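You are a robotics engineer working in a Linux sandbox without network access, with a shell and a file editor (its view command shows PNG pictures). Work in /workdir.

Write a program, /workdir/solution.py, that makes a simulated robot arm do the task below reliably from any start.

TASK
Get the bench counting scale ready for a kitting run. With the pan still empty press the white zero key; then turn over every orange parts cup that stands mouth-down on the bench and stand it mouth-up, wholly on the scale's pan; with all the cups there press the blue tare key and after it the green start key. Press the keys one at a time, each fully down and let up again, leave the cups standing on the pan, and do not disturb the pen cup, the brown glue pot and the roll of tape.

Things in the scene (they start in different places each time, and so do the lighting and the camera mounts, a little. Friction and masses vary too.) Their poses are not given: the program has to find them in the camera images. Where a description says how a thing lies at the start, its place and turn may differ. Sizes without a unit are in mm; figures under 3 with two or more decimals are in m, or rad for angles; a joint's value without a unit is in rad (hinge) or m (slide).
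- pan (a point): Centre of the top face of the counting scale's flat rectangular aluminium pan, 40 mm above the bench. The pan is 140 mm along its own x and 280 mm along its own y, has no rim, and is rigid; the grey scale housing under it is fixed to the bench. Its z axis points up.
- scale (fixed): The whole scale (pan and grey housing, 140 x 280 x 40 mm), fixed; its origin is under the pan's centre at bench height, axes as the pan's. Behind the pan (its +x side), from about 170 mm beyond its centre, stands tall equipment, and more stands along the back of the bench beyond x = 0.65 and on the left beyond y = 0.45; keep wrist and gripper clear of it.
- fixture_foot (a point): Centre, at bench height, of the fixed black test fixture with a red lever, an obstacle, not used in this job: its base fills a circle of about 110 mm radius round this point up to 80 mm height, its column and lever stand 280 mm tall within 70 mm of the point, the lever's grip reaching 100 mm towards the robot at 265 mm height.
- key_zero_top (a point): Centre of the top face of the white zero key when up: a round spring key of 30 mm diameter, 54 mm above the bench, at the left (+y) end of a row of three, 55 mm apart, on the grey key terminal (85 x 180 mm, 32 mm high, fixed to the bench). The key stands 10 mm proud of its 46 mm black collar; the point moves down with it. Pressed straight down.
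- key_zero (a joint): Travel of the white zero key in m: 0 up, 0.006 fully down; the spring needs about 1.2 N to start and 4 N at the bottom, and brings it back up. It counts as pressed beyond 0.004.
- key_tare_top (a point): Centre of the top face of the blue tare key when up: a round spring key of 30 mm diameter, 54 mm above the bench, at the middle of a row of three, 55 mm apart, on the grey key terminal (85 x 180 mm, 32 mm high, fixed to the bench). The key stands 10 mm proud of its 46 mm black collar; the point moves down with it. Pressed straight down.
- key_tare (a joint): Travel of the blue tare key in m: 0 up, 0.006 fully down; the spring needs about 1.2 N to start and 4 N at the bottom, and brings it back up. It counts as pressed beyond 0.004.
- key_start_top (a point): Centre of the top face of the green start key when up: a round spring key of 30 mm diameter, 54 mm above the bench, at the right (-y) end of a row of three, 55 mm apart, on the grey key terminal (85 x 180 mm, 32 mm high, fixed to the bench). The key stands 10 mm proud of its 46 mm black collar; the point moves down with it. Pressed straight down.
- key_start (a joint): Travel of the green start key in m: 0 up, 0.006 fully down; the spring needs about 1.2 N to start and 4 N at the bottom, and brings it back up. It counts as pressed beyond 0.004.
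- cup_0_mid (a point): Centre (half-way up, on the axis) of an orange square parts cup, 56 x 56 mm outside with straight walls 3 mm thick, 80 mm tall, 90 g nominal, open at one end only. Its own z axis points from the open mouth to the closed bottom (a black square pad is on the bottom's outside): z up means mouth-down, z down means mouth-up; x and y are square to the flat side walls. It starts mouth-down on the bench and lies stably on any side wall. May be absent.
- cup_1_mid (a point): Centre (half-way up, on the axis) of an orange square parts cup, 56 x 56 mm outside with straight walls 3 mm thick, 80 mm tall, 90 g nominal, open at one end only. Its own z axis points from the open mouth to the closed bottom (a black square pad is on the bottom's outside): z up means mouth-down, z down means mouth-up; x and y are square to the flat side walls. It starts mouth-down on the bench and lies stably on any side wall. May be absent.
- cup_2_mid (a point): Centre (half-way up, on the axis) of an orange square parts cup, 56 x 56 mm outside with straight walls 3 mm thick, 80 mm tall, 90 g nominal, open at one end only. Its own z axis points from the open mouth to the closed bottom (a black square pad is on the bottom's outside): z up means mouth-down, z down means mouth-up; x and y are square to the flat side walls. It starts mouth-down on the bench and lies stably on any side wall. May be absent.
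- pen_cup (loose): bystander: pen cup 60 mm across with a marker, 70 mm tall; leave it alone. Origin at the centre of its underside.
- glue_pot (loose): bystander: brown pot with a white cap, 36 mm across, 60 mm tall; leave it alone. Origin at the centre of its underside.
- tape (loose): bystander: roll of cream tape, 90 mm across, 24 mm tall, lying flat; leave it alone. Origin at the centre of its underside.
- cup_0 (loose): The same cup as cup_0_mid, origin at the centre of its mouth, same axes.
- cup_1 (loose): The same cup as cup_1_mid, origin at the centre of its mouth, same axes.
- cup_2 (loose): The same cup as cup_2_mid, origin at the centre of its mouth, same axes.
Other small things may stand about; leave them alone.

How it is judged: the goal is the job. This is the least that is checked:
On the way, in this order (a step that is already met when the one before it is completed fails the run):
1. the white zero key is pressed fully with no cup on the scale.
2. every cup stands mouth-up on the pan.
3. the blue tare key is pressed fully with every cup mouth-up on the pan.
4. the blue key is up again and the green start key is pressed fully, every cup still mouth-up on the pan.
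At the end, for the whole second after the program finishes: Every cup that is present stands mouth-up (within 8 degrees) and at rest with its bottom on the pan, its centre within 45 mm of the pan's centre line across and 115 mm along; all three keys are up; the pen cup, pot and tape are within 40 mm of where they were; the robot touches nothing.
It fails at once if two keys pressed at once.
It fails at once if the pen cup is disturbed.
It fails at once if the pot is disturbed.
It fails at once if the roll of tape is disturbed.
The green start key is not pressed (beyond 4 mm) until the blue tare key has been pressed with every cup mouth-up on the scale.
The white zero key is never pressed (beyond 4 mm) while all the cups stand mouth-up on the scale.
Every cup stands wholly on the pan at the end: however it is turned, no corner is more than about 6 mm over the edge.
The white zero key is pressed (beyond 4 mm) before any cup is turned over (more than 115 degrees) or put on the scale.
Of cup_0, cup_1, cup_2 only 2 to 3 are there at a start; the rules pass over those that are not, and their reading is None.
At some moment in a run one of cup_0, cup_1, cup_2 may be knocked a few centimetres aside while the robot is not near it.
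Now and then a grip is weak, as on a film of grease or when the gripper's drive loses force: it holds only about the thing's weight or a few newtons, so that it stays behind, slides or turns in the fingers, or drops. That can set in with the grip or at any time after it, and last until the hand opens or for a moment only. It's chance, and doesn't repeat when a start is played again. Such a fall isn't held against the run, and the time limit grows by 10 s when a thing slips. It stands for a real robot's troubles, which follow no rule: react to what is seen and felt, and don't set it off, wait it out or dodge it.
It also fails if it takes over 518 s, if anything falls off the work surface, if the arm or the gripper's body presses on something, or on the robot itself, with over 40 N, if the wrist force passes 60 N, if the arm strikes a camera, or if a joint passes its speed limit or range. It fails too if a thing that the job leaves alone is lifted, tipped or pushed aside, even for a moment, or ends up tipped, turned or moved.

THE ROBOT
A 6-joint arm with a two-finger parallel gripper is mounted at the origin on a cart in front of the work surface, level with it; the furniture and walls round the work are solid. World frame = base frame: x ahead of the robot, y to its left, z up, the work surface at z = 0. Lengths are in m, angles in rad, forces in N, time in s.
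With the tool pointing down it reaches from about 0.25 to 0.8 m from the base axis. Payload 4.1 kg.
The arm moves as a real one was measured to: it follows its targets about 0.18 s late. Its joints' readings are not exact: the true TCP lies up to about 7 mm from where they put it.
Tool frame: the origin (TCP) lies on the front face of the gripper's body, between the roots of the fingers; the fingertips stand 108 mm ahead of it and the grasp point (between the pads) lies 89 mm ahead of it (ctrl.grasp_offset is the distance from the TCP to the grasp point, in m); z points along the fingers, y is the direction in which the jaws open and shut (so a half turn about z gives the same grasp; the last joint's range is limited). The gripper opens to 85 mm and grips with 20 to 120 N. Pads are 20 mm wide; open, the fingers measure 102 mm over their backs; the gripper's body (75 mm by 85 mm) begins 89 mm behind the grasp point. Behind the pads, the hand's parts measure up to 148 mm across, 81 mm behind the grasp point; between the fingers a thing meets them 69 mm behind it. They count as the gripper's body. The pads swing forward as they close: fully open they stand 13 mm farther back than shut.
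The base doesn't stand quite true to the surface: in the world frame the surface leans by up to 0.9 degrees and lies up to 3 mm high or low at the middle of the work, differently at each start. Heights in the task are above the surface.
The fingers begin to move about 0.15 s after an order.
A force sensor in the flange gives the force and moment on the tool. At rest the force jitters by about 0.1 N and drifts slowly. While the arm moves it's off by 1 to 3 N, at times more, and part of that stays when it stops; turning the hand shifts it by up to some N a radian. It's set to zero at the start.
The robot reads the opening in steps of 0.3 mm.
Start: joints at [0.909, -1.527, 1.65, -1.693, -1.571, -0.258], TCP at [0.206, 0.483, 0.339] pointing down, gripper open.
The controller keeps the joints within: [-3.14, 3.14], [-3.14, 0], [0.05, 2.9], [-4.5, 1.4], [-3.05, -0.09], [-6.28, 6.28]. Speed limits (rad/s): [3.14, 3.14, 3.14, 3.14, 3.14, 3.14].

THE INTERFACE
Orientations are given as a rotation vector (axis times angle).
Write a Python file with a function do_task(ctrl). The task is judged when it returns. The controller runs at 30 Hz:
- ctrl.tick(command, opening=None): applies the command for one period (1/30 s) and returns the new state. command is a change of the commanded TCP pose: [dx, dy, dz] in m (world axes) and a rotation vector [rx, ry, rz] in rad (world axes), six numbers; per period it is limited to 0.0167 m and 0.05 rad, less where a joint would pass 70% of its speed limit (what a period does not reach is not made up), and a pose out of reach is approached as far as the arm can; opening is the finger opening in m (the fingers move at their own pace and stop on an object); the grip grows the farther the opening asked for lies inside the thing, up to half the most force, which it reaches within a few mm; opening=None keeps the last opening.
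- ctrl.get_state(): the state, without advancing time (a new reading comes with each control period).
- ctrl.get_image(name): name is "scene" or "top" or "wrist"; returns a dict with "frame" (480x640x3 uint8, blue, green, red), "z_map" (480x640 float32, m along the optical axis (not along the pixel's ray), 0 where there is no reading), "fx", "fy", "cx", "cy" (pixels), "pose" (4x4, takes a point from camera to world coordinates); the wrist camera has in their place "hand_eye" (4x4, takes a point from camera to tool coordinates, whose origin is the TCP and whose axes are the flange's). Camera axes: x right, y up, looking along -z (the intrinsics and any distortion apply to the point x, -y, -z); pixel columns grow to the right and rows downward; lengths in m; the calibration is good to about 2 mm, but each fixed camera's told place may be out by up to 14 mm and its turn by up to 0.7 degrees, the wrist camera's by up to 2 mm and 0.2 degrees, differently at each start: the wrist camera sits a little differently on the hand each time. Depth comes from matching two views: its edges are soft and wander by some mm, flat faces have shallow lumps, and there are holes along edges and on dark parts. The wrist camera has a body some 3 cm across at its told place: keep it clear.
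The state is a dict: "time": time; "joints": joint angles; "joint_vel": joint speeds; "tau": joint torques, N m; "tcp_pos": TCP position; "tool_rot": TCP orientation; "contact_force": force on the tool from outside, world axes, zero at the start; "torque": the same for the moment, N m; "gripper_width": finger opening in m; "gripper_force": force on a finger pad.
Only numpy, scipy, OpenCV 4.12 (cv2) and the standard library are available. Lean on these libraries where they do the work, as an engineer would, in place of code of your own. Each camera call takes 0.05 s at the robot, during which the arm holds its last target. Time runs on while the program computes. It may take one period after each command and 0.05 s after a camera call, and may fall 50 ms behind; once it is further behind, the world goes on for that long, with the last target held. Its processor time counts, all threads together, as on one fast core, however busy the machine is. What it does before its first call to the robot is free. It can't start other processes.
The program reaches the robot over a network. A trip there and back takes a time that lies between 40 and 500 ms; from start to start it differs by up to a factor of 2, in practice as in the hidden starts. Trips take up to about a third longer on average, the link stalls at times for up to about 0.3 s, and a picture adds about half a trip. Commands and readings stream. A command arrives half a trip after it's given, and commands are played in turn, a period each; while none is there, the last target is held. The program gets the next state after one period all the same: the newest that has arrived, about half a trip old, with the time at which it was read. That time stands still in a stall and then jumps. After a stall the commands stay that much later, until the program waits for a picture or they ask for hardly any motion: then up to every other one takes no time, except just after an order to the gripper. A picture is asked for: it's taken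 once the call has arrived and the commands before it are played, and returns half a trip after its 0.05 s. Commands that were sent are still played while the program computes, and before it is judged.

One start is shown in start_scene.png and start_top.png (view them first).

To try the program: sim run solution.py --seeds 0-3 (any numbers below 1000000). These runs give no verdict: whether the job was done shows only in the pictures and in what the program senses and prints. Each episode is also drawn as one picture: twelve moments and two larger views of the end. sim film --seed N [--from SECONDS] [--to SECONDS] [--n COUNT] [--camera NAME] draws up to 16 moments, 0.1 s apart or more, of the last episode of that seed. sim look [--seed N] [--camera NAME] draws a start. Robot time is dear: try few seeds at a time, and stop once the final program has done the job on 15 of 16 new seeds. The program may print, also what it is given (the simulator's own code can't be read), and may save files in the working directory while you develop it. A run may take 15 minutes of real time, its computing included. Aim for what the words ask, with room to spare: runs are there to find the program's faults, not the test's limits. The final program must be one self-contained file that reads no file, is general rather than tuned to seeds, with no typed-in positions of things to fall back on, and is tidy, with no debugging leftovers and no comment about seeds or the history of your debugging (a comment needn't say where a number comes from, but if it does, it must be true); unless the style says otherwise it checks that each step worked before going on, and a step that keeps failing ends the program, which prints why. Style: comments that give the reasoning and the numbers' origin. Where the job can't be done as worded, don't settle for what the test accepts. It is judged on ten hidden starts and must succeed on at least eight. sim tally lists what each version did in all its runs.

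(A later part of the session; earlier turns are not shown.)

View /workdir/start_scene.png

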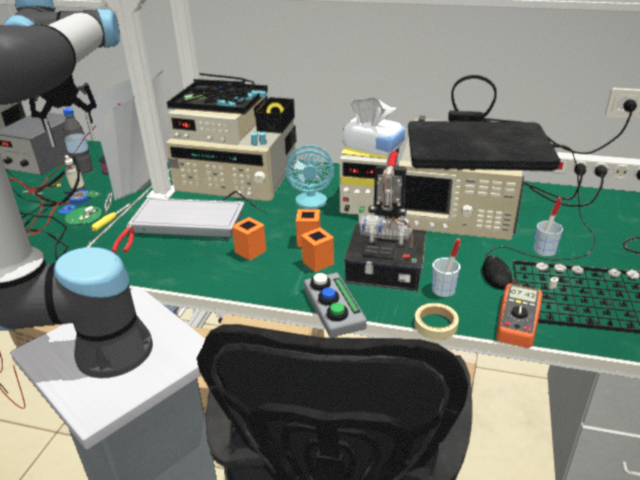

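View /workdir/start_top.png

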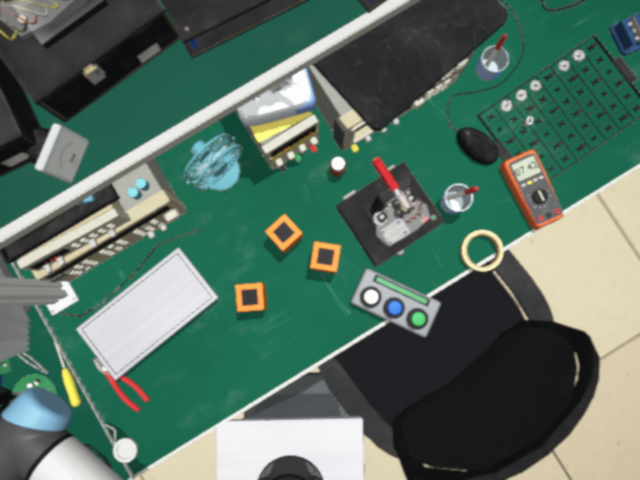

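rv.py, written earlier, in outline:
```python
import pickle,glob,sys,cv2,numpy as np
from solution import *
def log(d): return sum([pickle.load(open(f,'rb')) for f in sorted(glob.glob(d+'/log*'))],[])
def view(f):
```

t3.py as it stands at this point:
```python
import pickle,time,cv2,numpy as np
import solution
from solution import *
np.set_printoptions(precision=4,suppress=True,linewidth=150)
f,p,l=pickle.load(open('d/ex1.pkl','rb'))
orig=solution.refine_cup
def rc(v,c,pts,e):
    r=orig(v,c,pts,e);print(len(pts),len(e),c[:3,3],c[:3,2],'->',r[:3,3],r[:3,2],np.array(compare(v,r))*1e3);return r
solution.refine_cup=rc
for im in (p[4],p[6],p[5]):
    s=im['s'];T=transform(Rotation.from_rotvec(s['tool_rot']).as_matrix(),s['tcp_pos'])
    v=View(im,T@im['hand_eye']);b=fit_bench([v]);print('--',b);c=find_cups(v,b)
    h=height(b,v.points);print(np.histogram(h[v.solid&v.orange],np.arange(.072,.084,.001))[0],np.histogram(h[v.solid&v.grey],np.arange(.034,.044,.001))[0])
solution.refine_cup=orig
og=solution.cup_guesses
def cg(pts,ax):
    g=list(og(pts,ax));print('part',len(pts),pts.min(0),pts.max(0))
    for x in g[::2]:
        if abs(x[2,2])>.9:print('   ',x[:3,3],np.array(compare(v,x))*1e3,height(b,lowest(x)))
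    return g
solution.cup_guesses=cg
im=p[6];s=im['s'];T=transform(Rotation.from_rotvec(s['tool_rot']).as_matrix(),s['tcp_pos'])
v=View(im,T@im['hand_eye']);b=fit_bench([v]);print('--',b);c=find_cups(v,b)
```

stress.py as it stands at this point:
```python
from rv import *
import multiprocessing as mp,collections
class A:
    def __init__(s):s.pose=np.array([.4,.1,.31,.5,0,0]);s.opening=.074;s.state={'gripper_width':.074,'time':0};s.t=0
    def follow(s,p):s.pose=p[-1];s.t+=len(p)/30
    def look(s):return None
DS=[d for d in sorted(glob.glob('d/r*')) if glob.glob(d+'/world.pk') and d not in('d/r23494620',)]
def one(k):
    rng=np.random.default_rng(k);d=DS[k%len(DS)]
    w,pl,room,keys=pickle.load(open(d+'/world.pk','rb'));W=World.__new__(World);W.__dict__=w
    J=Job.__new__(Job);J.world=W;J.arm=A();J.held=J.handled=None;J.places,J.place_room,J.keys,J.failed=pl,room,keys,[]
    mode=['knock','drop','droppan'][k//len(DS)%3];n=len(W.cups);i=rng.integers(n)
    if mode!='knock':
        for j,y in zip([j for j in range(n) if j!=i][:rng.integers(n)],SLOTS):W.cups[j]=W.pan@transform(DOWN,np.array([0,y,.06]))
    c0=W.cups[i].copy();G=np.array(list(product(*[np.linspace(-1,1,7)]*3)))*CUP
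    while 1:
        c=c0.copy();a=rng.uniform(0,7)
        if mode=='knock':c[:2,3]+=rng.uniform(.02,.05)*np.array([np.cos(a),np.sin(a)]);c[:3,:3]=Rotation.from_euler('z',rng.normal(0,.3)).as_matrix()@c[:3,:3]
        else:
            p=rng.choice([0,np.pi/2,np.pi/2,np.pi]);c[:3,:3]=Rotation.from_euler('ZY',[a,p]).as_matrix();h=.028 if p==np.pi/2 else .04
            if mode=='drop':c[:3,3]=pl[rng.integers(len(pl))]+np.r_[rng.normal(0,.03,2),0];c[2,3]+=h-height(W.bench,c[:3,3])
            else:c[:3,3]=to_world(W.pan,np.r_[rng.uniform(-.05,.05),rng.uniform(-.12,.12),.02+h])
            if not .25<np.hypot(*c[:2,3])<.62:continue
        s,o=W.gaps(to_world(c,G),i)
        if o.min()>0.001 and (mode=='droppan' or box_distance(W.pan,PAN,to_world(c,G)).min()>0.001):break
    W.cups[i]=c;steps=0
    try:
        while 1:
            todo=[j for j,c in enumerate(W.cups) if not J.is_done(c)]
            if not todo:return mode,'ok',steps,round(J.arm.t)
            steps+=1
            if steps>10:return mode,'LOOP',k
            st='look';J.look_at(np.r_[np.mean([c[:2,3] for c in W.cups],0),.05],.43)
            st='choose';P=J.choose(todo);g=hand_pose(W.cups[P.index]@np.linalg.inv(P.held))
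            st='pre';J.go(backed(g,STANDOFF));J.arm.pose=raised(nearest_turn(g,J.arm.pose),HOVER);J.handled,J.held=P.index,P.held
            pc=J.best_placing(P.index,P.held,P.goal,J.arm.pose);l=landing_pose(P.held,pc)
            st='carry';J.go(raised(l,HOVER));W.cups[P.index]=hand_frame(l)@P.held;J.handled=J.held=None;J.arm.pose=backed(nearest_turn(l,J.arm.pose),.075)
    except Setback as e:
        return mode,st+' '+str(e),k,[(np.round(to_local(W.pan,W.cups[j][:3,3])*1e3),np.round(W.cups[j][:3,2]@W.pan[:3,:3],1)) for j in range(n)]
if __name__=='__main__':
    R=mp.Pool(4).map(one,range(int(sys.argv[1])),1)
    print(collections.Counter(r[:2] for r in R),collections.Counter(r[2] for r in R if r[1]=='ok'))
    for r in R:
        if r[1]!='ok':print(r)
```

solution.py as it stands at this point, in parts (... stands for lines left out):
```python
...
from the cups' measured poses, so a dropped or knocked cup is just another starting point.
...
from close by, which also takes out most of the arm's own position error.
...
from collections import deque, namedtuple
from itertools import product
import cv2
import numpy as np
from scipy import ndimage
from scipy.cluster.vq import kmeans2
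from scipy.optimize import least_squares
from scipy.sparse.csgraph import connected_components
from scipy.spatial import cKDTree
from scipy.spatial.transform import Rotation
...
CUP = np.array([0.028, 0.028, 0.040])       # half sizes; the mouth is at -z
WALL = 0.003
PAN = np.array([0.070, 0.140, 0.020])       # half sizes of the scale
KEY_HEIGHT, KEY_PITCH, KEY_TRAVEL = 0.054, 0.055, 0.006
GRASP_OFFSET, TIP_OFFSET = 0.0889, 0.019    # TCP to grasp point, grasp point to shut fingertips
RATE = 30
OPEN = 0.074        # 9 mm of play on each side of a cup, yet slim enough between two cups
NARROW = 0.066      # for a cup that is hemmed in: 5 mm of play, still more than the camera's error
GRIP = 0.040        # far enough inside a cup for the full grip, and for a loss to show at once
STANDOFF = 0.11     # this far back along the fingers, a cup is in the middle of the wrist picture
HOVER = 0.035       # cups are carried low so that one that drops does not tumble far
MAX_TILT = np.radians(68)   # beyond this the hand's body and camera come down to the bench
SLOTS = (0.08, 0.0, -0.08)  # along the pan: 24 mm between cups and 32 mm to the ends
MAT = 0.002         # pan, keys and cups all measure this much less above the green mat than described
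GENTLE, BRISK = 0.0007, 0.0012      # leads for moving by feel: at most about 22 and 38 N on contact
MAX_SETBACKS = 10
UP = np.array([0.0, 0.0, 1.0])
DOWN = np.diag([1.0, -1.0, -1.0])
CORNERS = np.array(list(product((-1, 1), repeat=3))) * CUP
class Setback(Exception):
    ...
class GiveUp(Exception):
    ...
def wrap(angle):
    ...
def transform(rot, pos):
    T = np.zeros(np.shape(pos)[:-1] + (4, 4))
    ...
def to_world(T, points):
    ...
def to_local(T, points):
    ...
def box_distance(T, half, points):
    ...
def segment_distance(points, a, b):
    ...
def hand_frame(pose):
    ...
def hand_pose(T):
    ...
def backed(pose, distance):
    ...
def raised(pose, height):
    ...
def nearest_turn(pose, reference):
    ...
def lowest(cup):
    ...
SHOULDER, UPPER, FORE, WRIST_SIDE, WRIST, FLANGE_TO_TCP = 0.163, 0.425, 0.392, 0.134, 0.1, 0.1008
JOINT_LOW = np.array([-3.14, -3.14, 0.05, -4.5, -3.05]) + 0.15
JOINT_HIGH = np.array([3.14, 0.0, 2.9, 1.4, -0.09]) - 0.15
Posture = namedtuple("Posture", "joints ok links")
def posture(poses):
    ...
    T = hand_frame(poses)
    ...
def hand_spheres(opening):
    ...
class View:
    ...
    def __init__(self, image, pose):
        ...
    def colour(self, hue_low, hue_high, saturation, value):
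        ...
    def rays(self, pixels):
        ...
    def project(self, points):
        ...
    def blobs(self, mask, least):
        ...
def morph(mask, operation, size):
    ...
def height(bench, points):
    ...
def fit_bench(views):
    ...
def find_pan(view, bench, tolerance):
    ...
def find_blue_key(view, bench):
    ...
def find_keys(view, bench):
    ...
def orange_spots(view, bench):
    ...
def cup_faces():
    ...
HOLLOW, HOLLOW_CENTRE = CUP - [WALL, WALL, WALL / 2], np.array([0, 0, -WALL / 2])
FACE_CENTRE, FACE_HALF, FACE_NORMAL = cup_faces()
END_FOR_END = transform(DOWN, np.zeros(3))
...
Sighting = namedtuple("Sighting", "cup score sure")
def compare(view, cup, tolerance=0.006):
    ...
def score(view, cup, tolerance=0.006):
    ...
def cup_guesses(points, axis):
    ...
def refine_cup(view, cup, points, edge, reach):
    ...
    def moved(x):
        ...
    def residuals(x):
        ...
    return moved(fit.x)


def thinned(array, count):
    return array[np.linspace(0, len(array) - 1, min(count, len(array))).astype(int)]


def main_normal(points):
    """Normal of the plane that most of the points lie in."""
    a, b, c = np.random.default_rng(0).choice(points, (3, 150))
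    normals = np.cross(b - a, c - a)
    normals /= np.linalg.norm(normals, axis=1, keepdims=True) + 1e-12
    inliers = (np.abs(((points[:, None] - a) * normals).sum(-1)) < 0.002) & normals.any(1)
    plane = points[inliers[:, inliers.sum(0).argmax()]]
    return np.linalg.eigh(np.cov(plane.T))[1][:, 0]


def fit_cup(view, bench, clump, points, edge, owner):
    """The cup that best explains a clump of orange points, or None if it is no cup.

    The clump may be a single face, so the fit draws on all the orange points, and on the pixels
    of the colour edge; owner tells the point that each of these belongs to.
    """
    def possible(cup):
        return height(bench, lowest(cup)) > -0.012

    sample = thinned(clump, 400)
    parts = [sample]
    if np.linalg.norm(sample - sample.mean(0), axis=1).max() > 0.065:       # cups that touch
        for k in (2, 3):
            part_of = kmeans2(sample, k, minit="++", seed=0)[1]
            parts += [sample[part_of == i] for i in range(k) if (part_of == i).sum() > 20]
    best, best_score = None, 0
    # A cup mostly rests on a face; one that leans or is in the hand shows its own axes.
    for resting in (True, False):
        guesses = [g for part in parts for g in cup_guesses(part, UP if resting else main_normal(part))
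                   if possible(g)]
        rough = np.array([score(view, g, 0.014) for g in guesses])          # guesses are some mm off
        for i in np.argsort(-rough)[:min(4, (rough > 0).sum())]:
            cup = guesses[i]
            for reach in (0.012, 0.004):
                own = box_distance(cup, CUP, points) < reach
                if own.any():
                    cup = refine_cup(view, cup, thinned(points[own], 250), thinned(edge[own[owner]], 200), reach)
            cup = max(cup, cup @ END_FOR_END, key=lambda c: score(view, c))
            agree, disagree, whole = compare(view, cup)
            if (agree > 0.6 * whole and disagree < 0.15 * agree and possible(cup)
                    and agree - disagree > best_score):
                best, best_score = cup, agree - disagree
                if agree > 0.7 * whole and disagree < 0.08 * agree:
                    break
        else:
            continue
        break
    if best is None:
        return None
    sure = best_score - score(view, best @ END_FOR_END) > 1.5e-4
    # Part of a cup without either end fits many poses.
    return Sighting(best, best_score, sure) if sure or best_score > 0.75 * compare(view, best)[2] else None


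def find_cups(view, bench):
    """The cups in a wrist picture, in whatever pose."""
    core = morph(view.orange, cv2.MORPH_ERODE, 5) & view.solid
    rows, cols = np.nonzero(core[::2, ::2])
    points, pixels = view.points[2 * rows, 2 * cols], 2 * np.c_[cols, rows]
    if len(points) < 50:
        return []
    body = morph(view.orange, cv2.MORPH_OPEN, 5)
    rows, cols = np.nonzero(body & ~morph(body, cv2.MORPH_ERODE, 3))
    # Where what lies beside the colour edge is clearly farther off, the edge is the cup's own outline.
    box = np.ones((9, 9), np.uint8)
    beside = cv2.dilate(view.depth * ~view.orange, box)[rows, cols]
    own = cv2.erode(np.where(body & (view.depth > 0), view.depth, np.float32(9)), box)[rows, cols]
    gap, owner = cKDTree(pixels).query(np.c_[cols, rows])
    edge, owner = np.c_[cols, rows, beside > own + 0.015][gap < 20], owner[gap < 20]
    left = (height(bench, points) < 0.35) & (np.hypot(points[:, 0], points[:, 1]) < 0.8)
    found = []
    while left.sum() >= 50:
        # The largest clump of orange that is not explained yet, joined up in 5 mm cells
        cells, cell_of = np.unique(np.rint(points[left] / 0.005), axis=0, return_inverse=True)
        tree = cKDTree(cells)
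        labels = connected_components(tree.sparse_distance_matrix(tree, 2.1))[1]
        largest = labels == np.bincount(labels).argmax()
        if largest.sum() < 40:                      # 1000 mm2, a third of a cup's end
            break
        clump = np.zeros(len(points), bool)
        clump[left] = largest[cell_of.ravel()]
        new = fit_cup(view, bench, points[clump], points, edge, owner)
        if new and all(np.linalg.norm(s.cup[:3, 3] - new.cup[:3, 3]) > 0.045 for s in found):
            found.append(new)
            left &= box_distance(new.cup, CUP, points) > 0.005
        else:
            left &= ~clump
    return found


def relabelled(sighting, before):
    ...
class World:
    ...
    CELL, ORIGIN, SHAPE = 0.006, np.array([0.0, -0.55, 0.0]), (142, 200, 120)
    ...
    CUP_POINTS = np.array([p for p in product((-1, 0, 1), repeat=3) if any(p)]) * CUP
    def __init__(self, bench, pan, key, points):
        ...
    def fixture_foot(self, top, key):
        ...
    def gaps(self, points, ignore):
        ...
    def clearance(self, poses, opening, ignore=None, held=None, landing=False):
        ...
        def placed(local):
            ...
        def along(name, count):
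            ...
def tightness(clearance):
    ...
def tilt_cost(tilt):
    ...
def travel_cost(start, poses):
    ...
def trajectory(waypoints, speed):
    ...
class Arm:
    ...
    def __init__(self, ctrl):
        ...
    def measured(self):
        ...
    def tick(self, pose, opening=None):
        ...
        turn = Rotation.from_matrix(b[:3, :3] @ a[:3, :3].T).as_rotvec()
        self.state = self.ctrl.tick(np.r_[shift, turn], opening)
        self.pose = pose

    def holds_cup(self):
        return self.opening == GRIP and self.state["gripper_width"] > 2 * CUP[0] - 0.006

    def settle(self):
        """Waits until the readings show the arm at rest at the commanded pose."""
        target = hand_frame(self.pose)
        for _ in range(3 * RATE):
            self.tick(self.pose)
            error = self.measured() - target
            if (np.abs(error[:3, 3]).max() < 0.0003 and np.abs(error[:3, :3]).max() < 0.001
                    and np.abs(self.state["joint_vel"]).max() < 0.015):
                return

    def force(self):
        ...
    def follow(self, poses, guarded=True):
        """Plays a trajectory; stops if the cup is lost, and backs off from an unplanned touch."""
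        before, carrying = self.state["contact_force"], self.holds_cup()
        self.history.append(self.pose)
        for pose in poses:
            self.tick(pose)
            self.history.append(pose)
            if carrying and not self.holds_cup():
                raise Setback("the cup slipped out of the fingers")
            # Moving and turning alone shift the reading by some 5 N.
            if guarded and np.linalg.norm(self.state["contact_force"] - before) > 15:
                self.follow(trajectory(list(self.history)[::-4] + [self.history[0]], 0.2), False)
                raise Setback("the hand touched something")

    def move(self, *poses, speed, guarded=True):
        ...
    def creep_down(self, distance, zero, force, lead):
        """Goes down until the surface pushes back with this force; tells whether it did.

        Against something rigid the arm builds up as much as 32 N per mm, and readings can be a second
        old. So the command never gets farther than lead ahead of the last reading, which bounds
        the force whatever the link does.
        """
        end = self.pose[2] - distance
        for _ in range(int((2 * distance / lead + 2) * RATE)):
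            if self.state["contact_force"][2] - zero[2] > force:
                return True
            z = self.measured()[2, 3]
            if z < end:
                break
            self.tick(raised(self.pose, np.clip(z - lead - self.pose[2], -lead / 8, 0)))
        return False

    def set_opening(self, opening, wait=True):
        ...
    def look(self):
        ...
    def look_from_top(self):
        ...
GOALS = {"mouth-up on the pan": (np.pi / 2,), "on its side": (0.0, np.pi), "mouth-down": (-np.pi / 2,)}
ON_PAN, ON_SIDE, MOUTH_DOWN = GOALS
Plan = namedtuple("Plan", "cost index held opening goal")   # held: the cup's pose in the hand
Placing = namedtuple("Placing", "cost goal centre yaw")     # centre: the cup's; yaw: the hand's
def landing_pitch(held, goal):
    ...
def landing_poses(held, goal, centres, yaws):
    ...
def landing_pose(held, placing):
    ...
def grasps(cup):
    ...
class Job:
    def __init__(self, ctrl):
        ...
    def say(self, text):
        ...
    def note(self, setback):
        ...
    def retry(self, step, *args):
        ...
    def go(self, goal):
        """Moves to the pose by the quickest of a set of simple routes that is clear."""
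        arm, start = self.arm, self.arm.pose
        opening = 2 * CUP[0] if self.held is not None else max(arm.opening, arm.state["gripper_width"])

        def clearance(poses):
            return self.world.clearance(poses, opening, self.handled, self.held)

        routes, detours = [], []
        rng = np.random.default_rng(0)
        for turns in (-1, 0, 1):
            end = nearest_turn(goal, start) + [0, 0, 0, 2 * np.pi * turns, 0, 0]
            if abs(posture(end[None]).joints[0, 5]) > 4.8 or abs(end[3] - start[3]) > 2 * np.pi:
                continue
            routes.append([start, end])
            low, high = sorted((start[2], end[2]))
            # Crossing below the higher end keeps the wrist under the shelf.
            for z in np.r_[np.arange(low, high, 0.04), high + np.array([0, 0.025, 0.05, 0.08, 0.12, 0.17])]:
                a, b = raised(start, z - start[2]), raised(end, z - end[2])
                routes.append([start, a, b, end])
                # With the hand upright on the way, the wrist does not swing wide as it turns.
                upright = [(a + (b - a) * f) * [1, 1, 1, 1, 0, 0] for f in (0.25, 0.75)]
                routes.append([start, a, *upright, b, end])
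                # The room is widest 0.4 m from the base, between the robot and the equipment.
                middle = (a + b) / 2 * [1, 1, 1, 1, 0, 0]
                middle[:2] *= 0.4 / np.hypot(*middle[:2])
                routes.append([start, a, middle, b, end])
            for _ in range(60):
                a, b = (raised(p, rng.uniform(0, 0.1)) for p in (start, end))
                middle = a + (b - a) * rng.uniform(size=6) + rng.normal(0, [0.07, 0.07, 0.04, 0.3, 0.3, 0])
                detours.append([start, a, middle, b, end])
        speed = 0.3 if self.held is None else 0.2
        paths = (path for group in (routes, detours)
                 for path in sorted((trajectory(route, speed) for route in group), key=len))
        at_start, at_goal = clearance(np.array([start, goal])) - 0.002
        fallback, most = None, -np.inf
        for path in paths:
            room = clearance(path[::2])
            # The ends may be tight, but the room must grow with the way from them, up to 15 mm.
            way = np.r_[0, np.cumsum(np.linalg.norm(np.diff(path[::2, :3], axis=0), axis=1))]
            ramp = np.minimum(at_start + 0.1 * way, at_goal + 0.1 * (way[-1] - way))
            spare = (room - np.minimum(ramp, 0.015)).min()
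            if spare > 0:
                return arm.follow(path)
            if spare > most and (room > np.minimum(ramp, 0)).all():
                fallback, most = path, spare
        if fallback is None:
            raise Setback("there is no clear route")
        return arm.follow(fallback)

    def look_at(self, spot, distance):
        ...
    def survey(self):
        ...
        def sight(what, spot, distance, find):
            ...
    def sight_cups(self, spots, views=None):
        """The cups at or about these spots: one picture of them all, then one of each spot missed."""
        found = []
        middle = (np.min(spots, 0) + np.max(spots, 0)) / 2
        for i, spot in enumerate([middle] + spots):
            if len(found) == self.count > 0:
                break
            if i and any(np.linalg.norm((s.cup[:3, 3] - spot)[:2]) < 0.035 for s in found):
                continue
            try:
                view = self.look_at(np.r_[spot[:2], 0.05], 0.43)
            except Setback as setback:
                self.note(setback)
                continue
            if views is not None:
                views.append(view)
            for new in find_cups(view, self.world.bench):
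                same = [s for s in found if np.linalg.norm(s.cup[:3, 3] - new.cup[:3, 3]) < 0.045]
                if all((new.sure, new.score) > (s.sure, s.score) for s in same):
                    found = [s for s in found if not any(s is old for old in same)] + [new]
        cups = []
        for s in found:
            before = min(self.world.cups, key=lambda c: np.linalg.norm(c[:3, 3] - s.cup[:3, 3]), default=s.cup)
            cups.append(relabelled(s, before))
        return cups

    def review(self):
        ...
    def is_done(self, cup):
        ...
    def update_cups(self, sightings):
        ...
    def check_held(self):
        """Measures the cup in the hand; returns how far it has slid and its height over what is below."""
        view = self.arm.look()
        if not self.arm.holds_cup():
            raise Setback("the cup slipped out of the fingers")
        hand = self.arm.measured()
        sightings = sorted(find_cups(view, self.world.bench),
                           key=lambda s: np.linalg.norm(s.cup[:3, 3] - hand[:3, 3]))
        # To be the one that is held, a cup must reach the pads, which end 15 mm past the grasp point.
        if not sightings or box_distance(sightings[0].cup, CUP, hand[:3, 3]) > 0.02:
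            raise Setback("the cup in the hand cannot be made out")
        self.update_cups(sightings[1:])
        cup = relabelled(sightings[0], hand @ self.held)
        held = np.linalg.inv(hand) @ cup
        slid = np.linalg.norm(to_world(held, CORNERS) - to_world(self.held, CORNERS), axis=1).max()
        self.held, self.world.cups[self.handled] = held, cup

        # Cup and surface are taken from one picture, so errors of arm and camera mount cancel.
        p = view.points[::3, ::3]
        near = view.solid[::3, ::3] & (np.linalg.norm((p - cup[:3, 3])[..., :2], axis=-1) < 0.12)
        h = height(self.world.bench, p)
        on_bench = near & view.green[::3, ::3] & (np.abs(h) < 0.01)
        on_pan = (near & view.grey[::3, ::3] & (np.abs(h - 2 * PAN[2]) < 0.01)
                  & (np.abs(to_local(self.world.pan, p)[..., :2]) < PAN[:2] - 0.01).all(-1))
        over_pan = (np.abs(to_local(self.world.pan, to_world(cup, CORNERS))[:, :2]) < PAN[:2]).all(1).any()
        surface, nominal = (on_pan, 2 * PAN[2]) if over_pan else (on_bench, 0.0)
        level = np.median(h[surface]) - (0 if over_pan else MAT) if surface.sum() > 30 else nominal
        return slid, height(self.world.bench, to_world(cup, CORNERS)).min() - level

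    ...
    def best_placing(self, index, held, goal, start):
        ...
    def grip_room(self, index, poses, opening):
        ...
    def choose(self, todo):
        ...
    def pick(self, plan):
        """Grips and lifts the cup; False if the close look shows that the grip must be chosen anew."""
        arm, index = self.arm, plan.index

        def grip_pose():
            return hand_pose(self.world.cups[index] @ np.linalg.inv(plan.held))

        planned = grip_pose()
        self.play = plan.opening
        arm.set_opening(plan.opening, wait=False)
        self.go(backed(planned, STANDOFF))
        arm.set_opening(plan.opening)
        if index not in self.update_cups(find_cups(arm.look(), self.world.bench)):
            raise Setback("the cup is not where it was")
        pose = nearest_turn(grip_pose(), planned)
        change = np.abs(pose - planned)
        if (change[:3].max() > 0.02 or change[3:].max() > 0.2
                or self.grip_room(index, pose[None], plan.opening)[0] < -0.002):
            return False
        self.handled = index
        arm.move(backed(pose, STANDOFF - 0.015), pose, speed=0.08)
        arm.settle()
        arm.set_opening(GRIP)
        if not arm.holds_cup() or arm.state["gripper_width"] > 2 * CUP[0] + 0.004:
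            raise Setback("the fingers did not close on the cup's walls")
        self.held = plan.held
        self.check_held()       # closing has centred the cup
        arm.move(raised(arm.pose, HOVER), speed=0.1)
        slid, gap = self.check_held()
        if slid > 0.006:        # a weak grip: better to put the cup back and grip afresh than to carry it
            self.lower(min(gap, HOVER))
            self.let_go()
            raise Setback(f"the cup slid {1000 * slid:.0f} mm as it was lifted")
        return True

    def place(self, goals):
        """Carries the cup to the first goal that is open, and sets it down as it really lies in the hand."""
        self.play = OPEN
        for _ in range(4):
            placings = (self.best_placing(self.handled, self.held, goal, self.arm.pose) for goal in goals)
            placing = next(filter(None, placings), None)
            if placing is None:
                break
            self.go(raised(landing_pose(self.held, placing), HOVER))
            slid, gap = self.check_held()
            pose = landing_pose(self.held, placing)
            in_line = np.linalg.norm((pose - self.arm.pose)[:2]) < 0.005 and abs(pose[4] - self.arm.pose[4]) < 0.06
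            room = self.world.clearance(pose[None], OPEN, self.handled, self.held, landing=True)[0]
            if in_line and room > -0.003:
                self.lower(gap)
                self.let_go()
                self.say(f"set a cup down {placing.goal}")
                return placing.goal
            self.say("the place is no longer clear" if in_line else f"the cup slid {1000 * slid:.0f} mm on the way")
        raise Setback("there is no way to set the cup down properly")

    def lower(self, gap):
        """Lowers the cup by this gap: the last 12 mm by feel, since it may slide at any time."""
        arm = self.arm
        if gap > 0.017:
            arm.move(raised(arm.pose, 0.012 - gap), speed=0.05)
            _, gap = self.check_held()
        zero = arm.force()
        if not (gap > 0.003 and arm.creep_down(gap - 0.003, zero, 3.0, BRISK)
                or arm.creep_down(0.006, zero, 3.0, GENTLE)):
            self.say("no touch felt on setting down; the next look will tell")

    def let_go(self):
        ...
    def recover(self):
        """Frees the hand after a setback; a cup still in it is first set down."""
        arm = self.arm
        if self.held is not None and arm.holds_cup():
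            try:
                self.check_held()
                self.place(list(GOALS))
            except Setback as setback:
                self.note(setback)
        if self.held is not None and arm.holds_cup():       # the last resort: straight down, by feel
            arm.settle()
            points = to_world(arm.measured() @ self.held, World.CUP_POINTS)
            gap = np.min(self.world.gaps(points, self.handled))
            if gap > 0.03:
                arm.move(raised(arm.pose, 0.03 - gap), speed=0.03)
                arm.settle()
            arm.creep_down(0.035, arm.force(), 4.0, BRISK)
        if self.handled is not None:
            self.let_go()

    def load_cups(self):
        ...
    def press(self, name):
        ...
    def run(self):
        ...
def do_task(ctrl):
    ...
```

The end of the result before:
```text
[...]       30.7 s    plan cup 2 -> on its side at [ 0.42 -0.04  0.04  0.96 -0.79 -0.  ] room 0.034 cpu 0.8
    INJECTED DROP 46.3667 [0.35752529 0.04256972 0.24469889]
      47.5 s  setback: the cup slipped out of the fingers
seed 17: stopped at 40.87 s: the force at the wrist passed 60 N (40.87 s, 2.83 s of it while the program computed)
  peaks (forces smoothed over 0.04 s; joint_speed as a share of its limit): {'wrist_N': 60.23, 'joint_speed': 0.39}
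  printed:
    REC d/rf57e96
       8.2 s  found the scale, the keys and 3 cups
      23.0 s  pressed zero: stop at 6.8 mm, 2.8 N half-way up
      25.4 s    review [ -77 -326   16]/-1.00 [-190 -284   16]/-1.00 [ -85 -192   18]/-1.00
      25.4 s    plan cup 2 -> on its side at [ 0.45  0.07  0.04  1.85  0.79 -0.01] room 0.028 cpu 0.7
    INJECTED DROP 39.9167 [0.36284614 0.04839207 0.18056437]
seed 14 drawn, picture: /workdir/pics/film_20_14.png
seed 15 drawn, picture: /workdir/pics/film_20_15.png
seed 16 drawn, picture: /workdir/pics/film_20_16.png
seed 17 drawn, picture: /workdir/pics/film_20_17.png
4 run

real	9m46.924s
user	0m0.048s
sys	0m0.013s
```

```bash
cd /workdir; sim film --seed 16 --from 46.2 --to 48.1 --n 12 --camera wrist; sim film --seed 17 --from 39.7 --to 40.87 --n 12 --camera wrist; python3 rv.py d/rd45a6d log 62 67 4;  python3 rv.py d/r28ef92 img 88 101
```

```text
picture: /workdir/pics/part_1_16.png
picture: /workdir/pics/part_2_17.png
62.02 [0.288 0.032 0.113] [-5.108  2.289 17.687] 59.5 54.4
62.15 [0.288 0.032 0.113] [-4.914  2.303 17.527] 59.5 54.4
62.27 [0.288 0.032 0.113] [-5.136  2.577 17.542] 59.5 54.4
62.41 [0.288 0.032 0.113] [-5.11   2.215 17.602] 59.5 54.4
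62.54 [0.288 0.032 0.113] [-5.179  2.2   17.511] 59.5 54.4
62.67 [0.288 0.032 0.113] [-4.999  2.242 17.449] 59.5 54.4
62.81 [0.288 0.032 0.113] [-5.113  2.266 17.528] 59.5 54.4
62.95 [0.288 0.032 0.113] [-5.042  2.258 17.382] 59.5 54.4
63.08 [0.288 0.032 0.113] [-5.046  2.206 17.326] 59.5 54.4
63.22 [0.288 0.032 0.113] [-5.076  2.497 17.494] 59.5 54.4
63.34 [0.288 0.032 0.113] [-5.049  2.286 17.628] 59.5 54.4
63.48 [0.288 0.032 0.113] [-5.086  2.377 17.609] 59.5 54.4
63.62 [0.288 0.032 0.113] [-5.265  2.401 17.525] 59.5 54.4
63.74 [0.288 0.032 0.113] [-4.931  2.436 17.621] 59.5 54.4
63.88 [0.288 0.032 0.113] [-4.946  2.461 17.358] 59.5 54.4
64.65 [0.288 0.032 0.113] [-4.997  2.224 17.456] 59.5 54.4
64.78 [0.288 0.032 0.113] [-5.061  2.243 17.379] 59.5 54.4
64.92 [0.288 0.032 0.113] [-5.14   2.341 17.456] 59.5 54.4
65.05 [0.288 0.032 0.113] [-5.266  2.264 17.409] 59.5 54.4
65.18 [0.288 0.032 0.113] [-1.237  1.023  9.582] 61.1 54.1
65.32 [0.288 0.032 0.114] [-0.309  0.718 -1.745] 63.1 54.1
65.46 [0.288 0.032 0.12 ] [ 0.082  0.738 -1.64 ] 63.1 54.1
65.58 [0.288 0.032 0.13 ] [-0.338  0.545 -2.043] 63.1 54.1
65.72 [0.288 0.032 0.139] [ 0.12   0.614 -0.828] 63.1 54.1
65.85 [0.288 0.032 0.142] [-0.147  0.844 -0.703] 63.1 54.1
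65.98 [0.288 0.032 0.138] [-0.198  0.714 -0.573] 63.1 54.1
66.12 [0.288 0.032 0.131] [-0.216  0.41  -1.862] 63.1 54.1
66.26 [0.287 0.033 0.136] [-0.201  0.708 -2.279] 63.1 54.1
66.39 [0.288 0.033 0.148] [ 0.277  0.93  -1.658] 63.1 54.1
66.52 [0.287 0.033 0.157] [-0.243  0.57  -1.142] 63.1 54.1
66.65 [0.287 0.033 0.161] [-0.299  0.402 -1.394] 63.1 54.1
66.78 [0.287 0.033 0.162] [-0.122  0.822 -1.555] 63.1 54.1
d/r28ef92/016.pkl 88.2 [(array([0.535, 0.022, 0.039]), array([ 0.005, -0.024,  1.   ]), np.True_, array([6.001, 0.151, 6.83 ])), (array([0.437, 0.011, 0.027]), array([ 0.069, -0.997, -0.019]), np.True_, array([5.723, 0.042, 5.973]))]
d/r28ef92/017.pkl 91.425 [(array([0.533, 0.021, 0.037]), array([ 0.011, -0.016,  1.   ]), np.True_, array([5.421, 0.028, 5.902])), (array([0.435, 0.01 , 0.026]), array([ 0.073, -0.997, -0.017]), np.True_, array([5.631, 0.04 , 5.911]))]
d/r28ef92/018.pkl 96.975 [(array([0.534, 0.021, 0.038]), array([ 0.001, -0.021,  1.   ]), np.True_, array([5.66 , 0.047, 8.048]))]
d/r28ef92/019.pkl 100.7667 [(array([0.534, 0.021, 0.038]), array([ 0.005, -0.025,  1.   ]), np.True_, array([6.079, 0.016, 7.987])), (array([0.437, 0.009, 0.026]), array([ 0.08 , -0.997, -0.014]), np.True_, array([6.012, 0.069, 6.159]))]
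```

View /workdir/pics/part_1_16.png

View /workdir/pics/part_2_17.png

View /workdir/m.png

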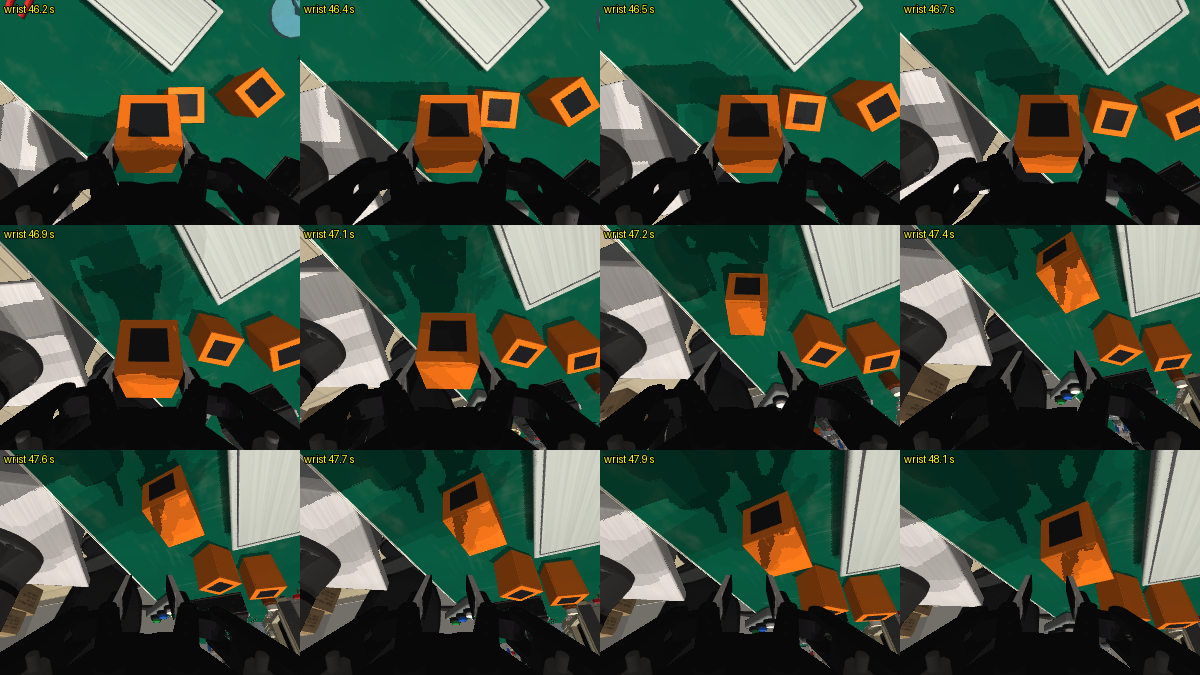

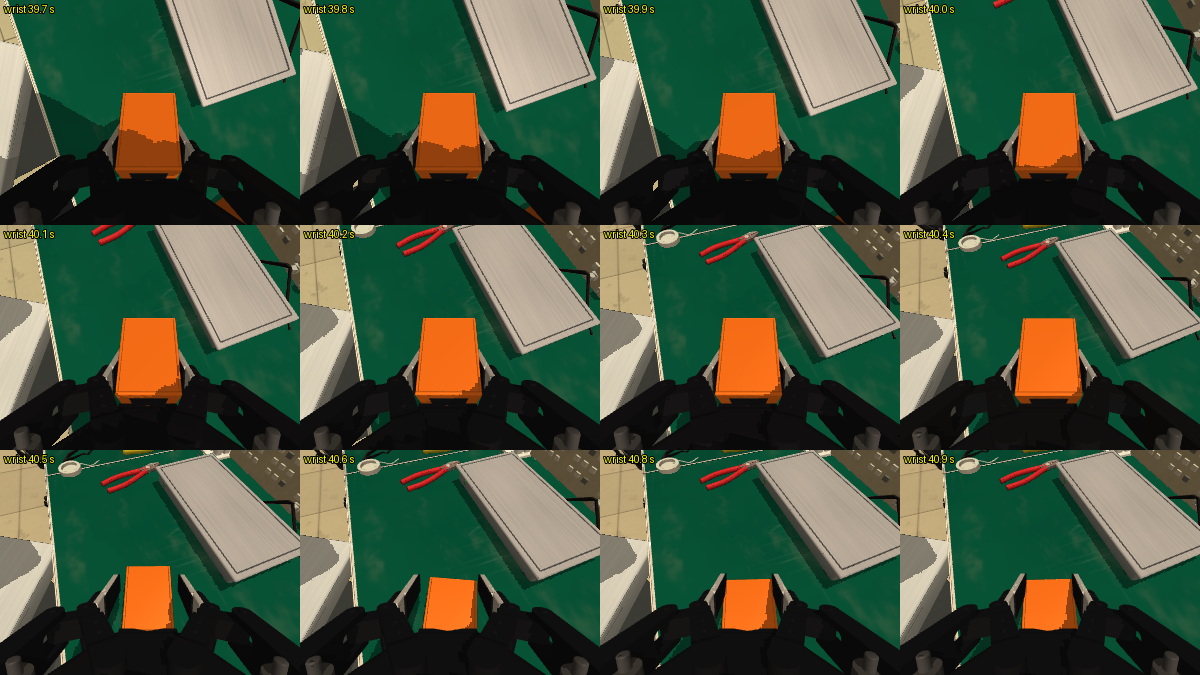

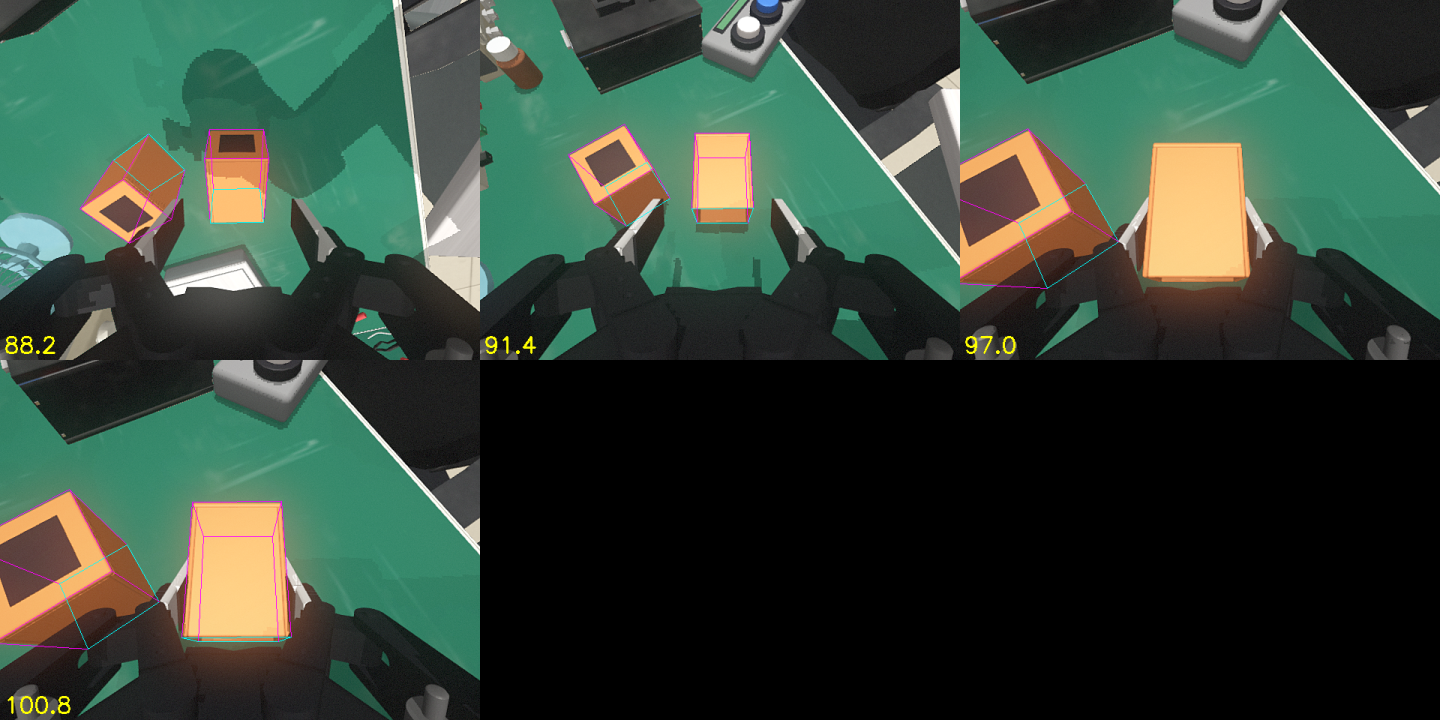

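```bash
cd /workdir; export OMP_NUM_THREADS=1; cat > t3.py <<'E'
from rv import *
import solution
orig=solution.refine_cup
def rc(v,c,pts,e,re):
    r=orig(v,c,pts,e,re);print(len(pts),len(e),c[:3,3],c[:3,2],'->',r[:3,3],r[:3,2],np.array(compare(v,r))*1e3,np.array(compare(v,r@END_FOR_END))*1e3);return r
solution.refine_cup=rc
n,im,s,v=view('d/r28ef92/018.pkl');find_cups(v,np.array([0,0,-.002]))
E
python3 t3.py | head -30; for d in $(ls -d d/r*); do python3 - $d <<'E'
from rv import *
L=log(sys.argv[1]);w=[s['time'] for s in L if .05<s['gripper_width']<.0562 and 2<s['gripper_force']<45]
g=np.split(np.array(w),np.flatnonzero(np.diff(w)>.5)+1) if w else []
o=[(round(float(x[0]),1),round(float(x[-1]-x[0]),1)) for x in g if x[-1]-x[0]>.35]
F=[s['gripper_force'] for s in L if .05<s['gripper_width']<.0562 and s['gripper_force']>45]
print(sys.argv[1],o,np.percentile(F,[1,50,99]) if F else '')
E
done; python3 rv.py d/rd45a6d log 60 62 2
```

```text
250 200 [0.531 0.021 0.041] [0. 0. 1.] -> [0.534 0.021 0.038] [-0.002 -0.02   1.   ] [5.639 0.077 8.041] [2.82  2.897 8.041]
250 200 [0.534 0.021 0.038] [-0.002 -0.02   1.   ] -> [0.534 0.021 0.038] [ 0.001 -0.021  1.   ] [5.66  0.047 8.048] [2.9   2.807 8.048]
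d/r16db26 [] 
d/r1cf308 [(63.9, 0.7), (146.2, 0.6), (147.5, 0.7)] [62.235 63.24  71.648]
d/r23494620 [(93.6, 0.4)] [61.334 63.246 64.609]
d/r24076081 [] [62.069 63.169 64.534]
d/r24076123 [(38.6, 0.4), (39.8, 0.8)] [62.136 63.569 71.826]
d/r28ef92 [] [60.904 63.134 63.863]
d/r5429c1 [] [60.754 63.208 64.441]
d/r5cc45d [(85.8, 0.7), (87.2, 0.6)] [61.764 63.266 71.542]
d/r7a6066 [(34.5, 0.5)] [62.31  63.224 64.932]
d/ra9612e [] [58.189 61.768 63.155]
d/rd45a6d [(157.8, 0.4)] [59.529 63.125 64.341]
d/rd9802d [] [62.289 63.161 64.165]
d/re20e0d [(71.4, 0.6), (73.1, 1.5), (75.5, 3.0)] [61.376 63.212 64.652]
d/rf57e96 [] [57.4   62.184 63.122]
d/rf60cbc [] [62.248 63.233 64.896]
60.01 [0.288 0.032 0.112] [-0.378  0.778  0.239] 0.0 57.0
60.08 [0.288 0.032 0.112] [-1.798  0.412  4.925] 3.0 56.1
60.14 [0.288 0.032 0.112] [-5.559  1.538 15.697] 23.0 55.4
60.21 [0.288 0.032 0.113] [-7.159  2.921 21.091] 44.9 54.8
60.28 [0.288 0.032 0.113] [-5.146  2.422 17.649] 59.4 54.4
60.35 [0.288 0.032 0.113] [-5.104  2.29  17.605] 59.5 54.4
60.41 [0.288 0.032 0.113] [-5.023  2.473 17.47 ] 59.5 54.4
60.48 [0.288 0.032 0.113] [-4.915  2.333 17.687] 59.5 54.4
60.54 [0.288 0.032 0.113] [-5.103  2.281 17.408] 59.5 54.4
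60.61 [0.288 0.032 0.113] [-5.157  2.231 17.457] 59.5 54.4
60.67 [0.288 0.032 0.113] [-5.087  2.172 17.311] 59.5 54.4
60.74 [0.288 0.032 0.113] [-4.898  2.258 17.456] 59.5 54.4
60.82 [0.288 0.032 0.113] [-4.866  2.27  17.42 ] 59.5 54.4
60.88 [0.288 0.032 0.113] [-5.09   2.139 17.447] 59.5 54.4
60.94 [0.288 0.032 0.113] [-5.161  2.054 17.431] 59.5 54.4
61.01 [0.288 0.032 0.113] [-5.075  2.249 17.3  ] 59.5 54.4
61.08 [0.288 0.032 0.113] [-5.092  2.365 17.365] 59.5 54.4
61.14 [0.288 0.032 0.113] [-5.132  2.365 17.458] 59.5 54.4
61.21 [0.288 0.032 0.113] [-4.994  2.065 17.384] 59.5 54.4
61.27 [0.288 0.032 0.113] [-4.969  2.282 17.432] 59.5 54.4
61.35 [0.288 0.032 0.113] [-5.071  2.557 17.465] 59.5 54.4
61.42 [0.288 0.032 0.113] [-4.971  2.031 17.472] 59.5 54.4
61.48 [0.288 0.032 0.113] [-4.972  2.095 17.316] 59.5 54.4
61.54 [0.288 0.032 0.113] [-5.055  2.238 17.6  ] 59.5 54.4
61.61 [0.288 0.032 0.113] [-4.898  2.201 17.371] 59.5 54.4
61.67 [0.288 0.032 0.113] [-4.991  1.986 17.42 ] 59.5 54.4
61.75 [0.288 0.032 0.113] [-4.985  2.382 17.452] 59.5 54.4
61.81 [0.288 0.032 0.113] [-4.8    2.456 17.564] 59.5 54.4
61.88 [0.288 0.032 0.113] [-4.912  2.437 17.605] 59.5 54.4
61.94 [0.288 0.032 0.113] [-4.873  2.206 17.775] 59.5 54.4
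```

```bash
cd /workdir; export OMP_NUM_THREADS=1 OPENBLAS_NUM_THREADS=1; python3 - <<'E'
exec(open('ed.py').read())
between("def main_normal(","def fit_cup(",'''def main_plane(points):
    """The points that lie in the most crowded plane, and its normal."""
    a, b, c = np.random.default_rng(0).choice(points, (3, 150))
    normals = np.cross(b - a, c - a)
    normals /= np.linalg.norm(normals, axis=1, keepdims=True) + 1e-12
    inliers = (np.abs(((points[:, None] - a) * normals).sum(-1)) < 0.002) & normals.any(1)
    plane = points[inliers[:, inliers.sum(0).argmax()]]
    return plane, np.linalg.eigh(np.cov(plane.T))[1][:, 0]


''')
between("    sample = thinned(clump, 400)","        rough = np.array(",'''    sample = thinned(clump, 400)
    parts = [sample]
    if np.linalg.norm(sample - sample.mean(0), axis=1).max() > 0.065:       # cups that touch
        for k in (2, 3):
            part_of = kmeans2(sample, k, minit="++", seed=0)[1]
            parts += [sample[part_of == i] for i in range(k) if (part_of == i).sum() > 20]

    def rounds():
        """Mostly a cup is where it is expected or rests on a face; else its own faces give its axes."""
        yield ([cup for cup in expected if box_distance(cup, CUP, sample).min() < 0.005]
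               + [g for part in parts for g in cup_guesses(part, UP)])
        planes = [main_plane(part) for part in parts]
        yield [g for part, (face, normal) in zip(parts, planes)
               for some in (part, face) for g in cup_guesses(some, normal)]

    best, best_score, close = None, 0, False
    for guesses in rounds():
        guesses = list(filter(possible, guesses))
''')
rep('''                if agree > 0.7 * whole and disagree < 0.08 * agree:
                    break
        else:
            continue
        break
''','''                close = agree > 0.75 * whole and disagree < 0.06 * agree
            if close:
                break
        if close:
            break
''')
rep("def fit_cup(view, bench, clump,","def fit_cup(view, bench, expected, clump,")
rep("fit_cup(view, bench, points[clump]","fit_cup(view, bench, expected, points[clump]")
rep('''def find_cups(view, bench):
    """The cups in a wrist picture, in whatever pose."""''','''def find_cups(view, bench, expected=()):
    """The cups in a wrist picture, in whatever pose; the expected poses are only first guesses."""''')
rep("for new in find_cups(view, self.world.bench):","for new in find_cups(view, self.world.bench, self.world.cups):")
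rep("find_cups(arm.look(), self.world.bench))","find_cups(arm.look(), self.world.bench, self.world.cups))")
rep('''        sightings = sorted(find_cups(view, self.world.bench),''','''        self.world.cups[self.handled] = hand @ self.held
        sightings = sorted(find_cups(view, self.world.bench, self.world.cups),''')
# weak grip
rep('''    def settle(self):''','''    def holds_firmly(self):
        """A sound grip reads about 63 N on a pad."""
        return self.holds_cup() and self.state["gripper_force"] > 40

    def settle(self):''')
rep('''stops if the cup is lost, and backs''','''stops if the grip fails, and backs''')
rep('''        before, carrying = self.state["contact_force"], self.holds_cup()
''','''        before, carrying, firm = self.state["contact_force"], self.holds_cup(), self.holds_firmly()
''')
rep('''                raise Setback("the cup slipped out of the fingers")
            # Moving''','''                raise Setback("the cup slipped out of the fingers")
            if firm and not self.holds_firmly():
                raise Setback("the grip went weak")
            # Moving''')
rep('''        end = self.pose[2] - distance
''','''        end, carrying = self.pose[2] - distance, self.holds_cup()
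''')
rep("            if z < end:\n","            if z < end or carrying != self.holds_cup():\n")
between("        arm.move(raised(arm.pose, HOVER), speed=0.1)","        return True",'''        arm.move(raised(arm.pose, HOVER), speed=0.1, guarded=False)     # shutting has pressed it to the bench
        slid, gap = self.check_held()
        if slid > 0.006 or not arm.holds_firmly():      # better to grip afresh than to carry it so
            self.lower(min(gap, HOVER))
            self.let_go()
            raise Setback(f"a weak grip: the cup slid {1000 * slid:.0f} mm as it was lifted")
''')
rep('''        for _ in range(4):
            placings =''','''        for _ in range(4):
            if not self.arm.holds_firmly():
                raise Setback("the grip is too weak to carry the cup")
            placings =''')
between("        if self.held is not None and arm.holds_cup():       # the last","        if self.handled is not None:\n            self.let_go()",'''        if self.held is not None and arm.holds_cup():       # the last resort: straight down, by feel
            arm.settle()
            gap = height(self.world.bench, lowest(arm.measured() @ self.held))
            arm.creep_down(max(gap, 0) + 0.003, arm.force(), 2.0, BRISK)
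''')
rep('''        if gap > 0.017:
''','''        if gap > 0.017 and arm.holds_firmly():
''')
# routes
rep('''                routes.append([start, a, middle, b, end])
            for _ in range(60):''','''                routes.append([start, a, middle, b, end])
                if self.held is not None:
                    # Low ways round a neighbour: turn before, after, or at a point to one side
                    for shift in product((-0.08, 0, 0.08), repeat=2):
                        via = (a + b)[:3] / 2 + [*shift, 0]
                        routes.append([start, a, np.r_[via, a[3:]], np.r_[via, b[3:]], b, end])
                    routes += [[start, a, np.r_[p[:3], q[3:]], b, end] for p, q in ((a, b), (b, a))]
            for _ in range(60):''')
rep('''        paths = (path for group in (routes, detours)
                 for path in sorted((trajectory(route, speed) for route in group), key=len))
''','''
        def effort(path):
            # If the cup drops, the hand runs on for the link's delay and could come down on top of
            # it. So with a cup each centimetre downhill counts as a second.
            downhill = np.maximum(-np.diff(path[:, 2]), 0).sum() if self.held is not None else 0
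            return len(path) / RATE + 100 * downhill

        paths = (path for group in (routes, detours)
                 for path in sorted((trajectory(route, speed) for route in group), key=effort))
''')
save()
E
python3 bench.py; sed -i 's/s.pose=p\[-1\];s.t+=len(p)\/30/s.pose=p[-1];s.t+=len(p)\/30;s.J.held is not None and s.dn.append(round(1e3*np.maximum(-np.diff(p[:,2]),0).sum()))/; s/J.held=J.handled=None;J.places/J.held=J.handled=None;J.arm.J=J;J.arm.dn=[];J.places/; s/steps,round(J.arm.t)/steps,round(J.arm.t),J.arm.dn/' stress.py; cat >> stress.py <<'E'
    print(np.percentile(sum([r[4] for r in R if r[:2]==('knock','ok')],[]),[25,50,75,90,97]))
E
time python3 stress.py 90
```

```text
n 561 830 cpu [0.302 0.871 2.25 ] ratio [0.012 0.041 0.064 0.085] unsure 17
d/r1cf308/015.pkl 4.0; d/r1cf308/032.pkl 3.3; d/r24076123/009.pkl 3.7; d/r28ef92/020.pkl 97.8; d/r5cc45d/020.pkl 3.8; d/rd45a6d/031.pkl 36.9; d/rd45a6d/035.pkl 97.9; d/rd45a6d/036.pkl 98.0; d/re20e0d/014.pkl 35.4; d/rf60cbc/017.pkl 2.0; 
slid [0.524 1.421 3.858]
Counter({('knock', 'ok'): 34, ('drop', 'ok'): 28, ('droppan', 'ok'): 28}) Counter({6: 22, 4: 19, 3: 19, 2: 13, 1: 13, 5: 3, 0: 1})
[ 0.  4. 11. 13. 38.]

real	1m2.161s
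user	3m54.310s
sys	0m3.712s
```

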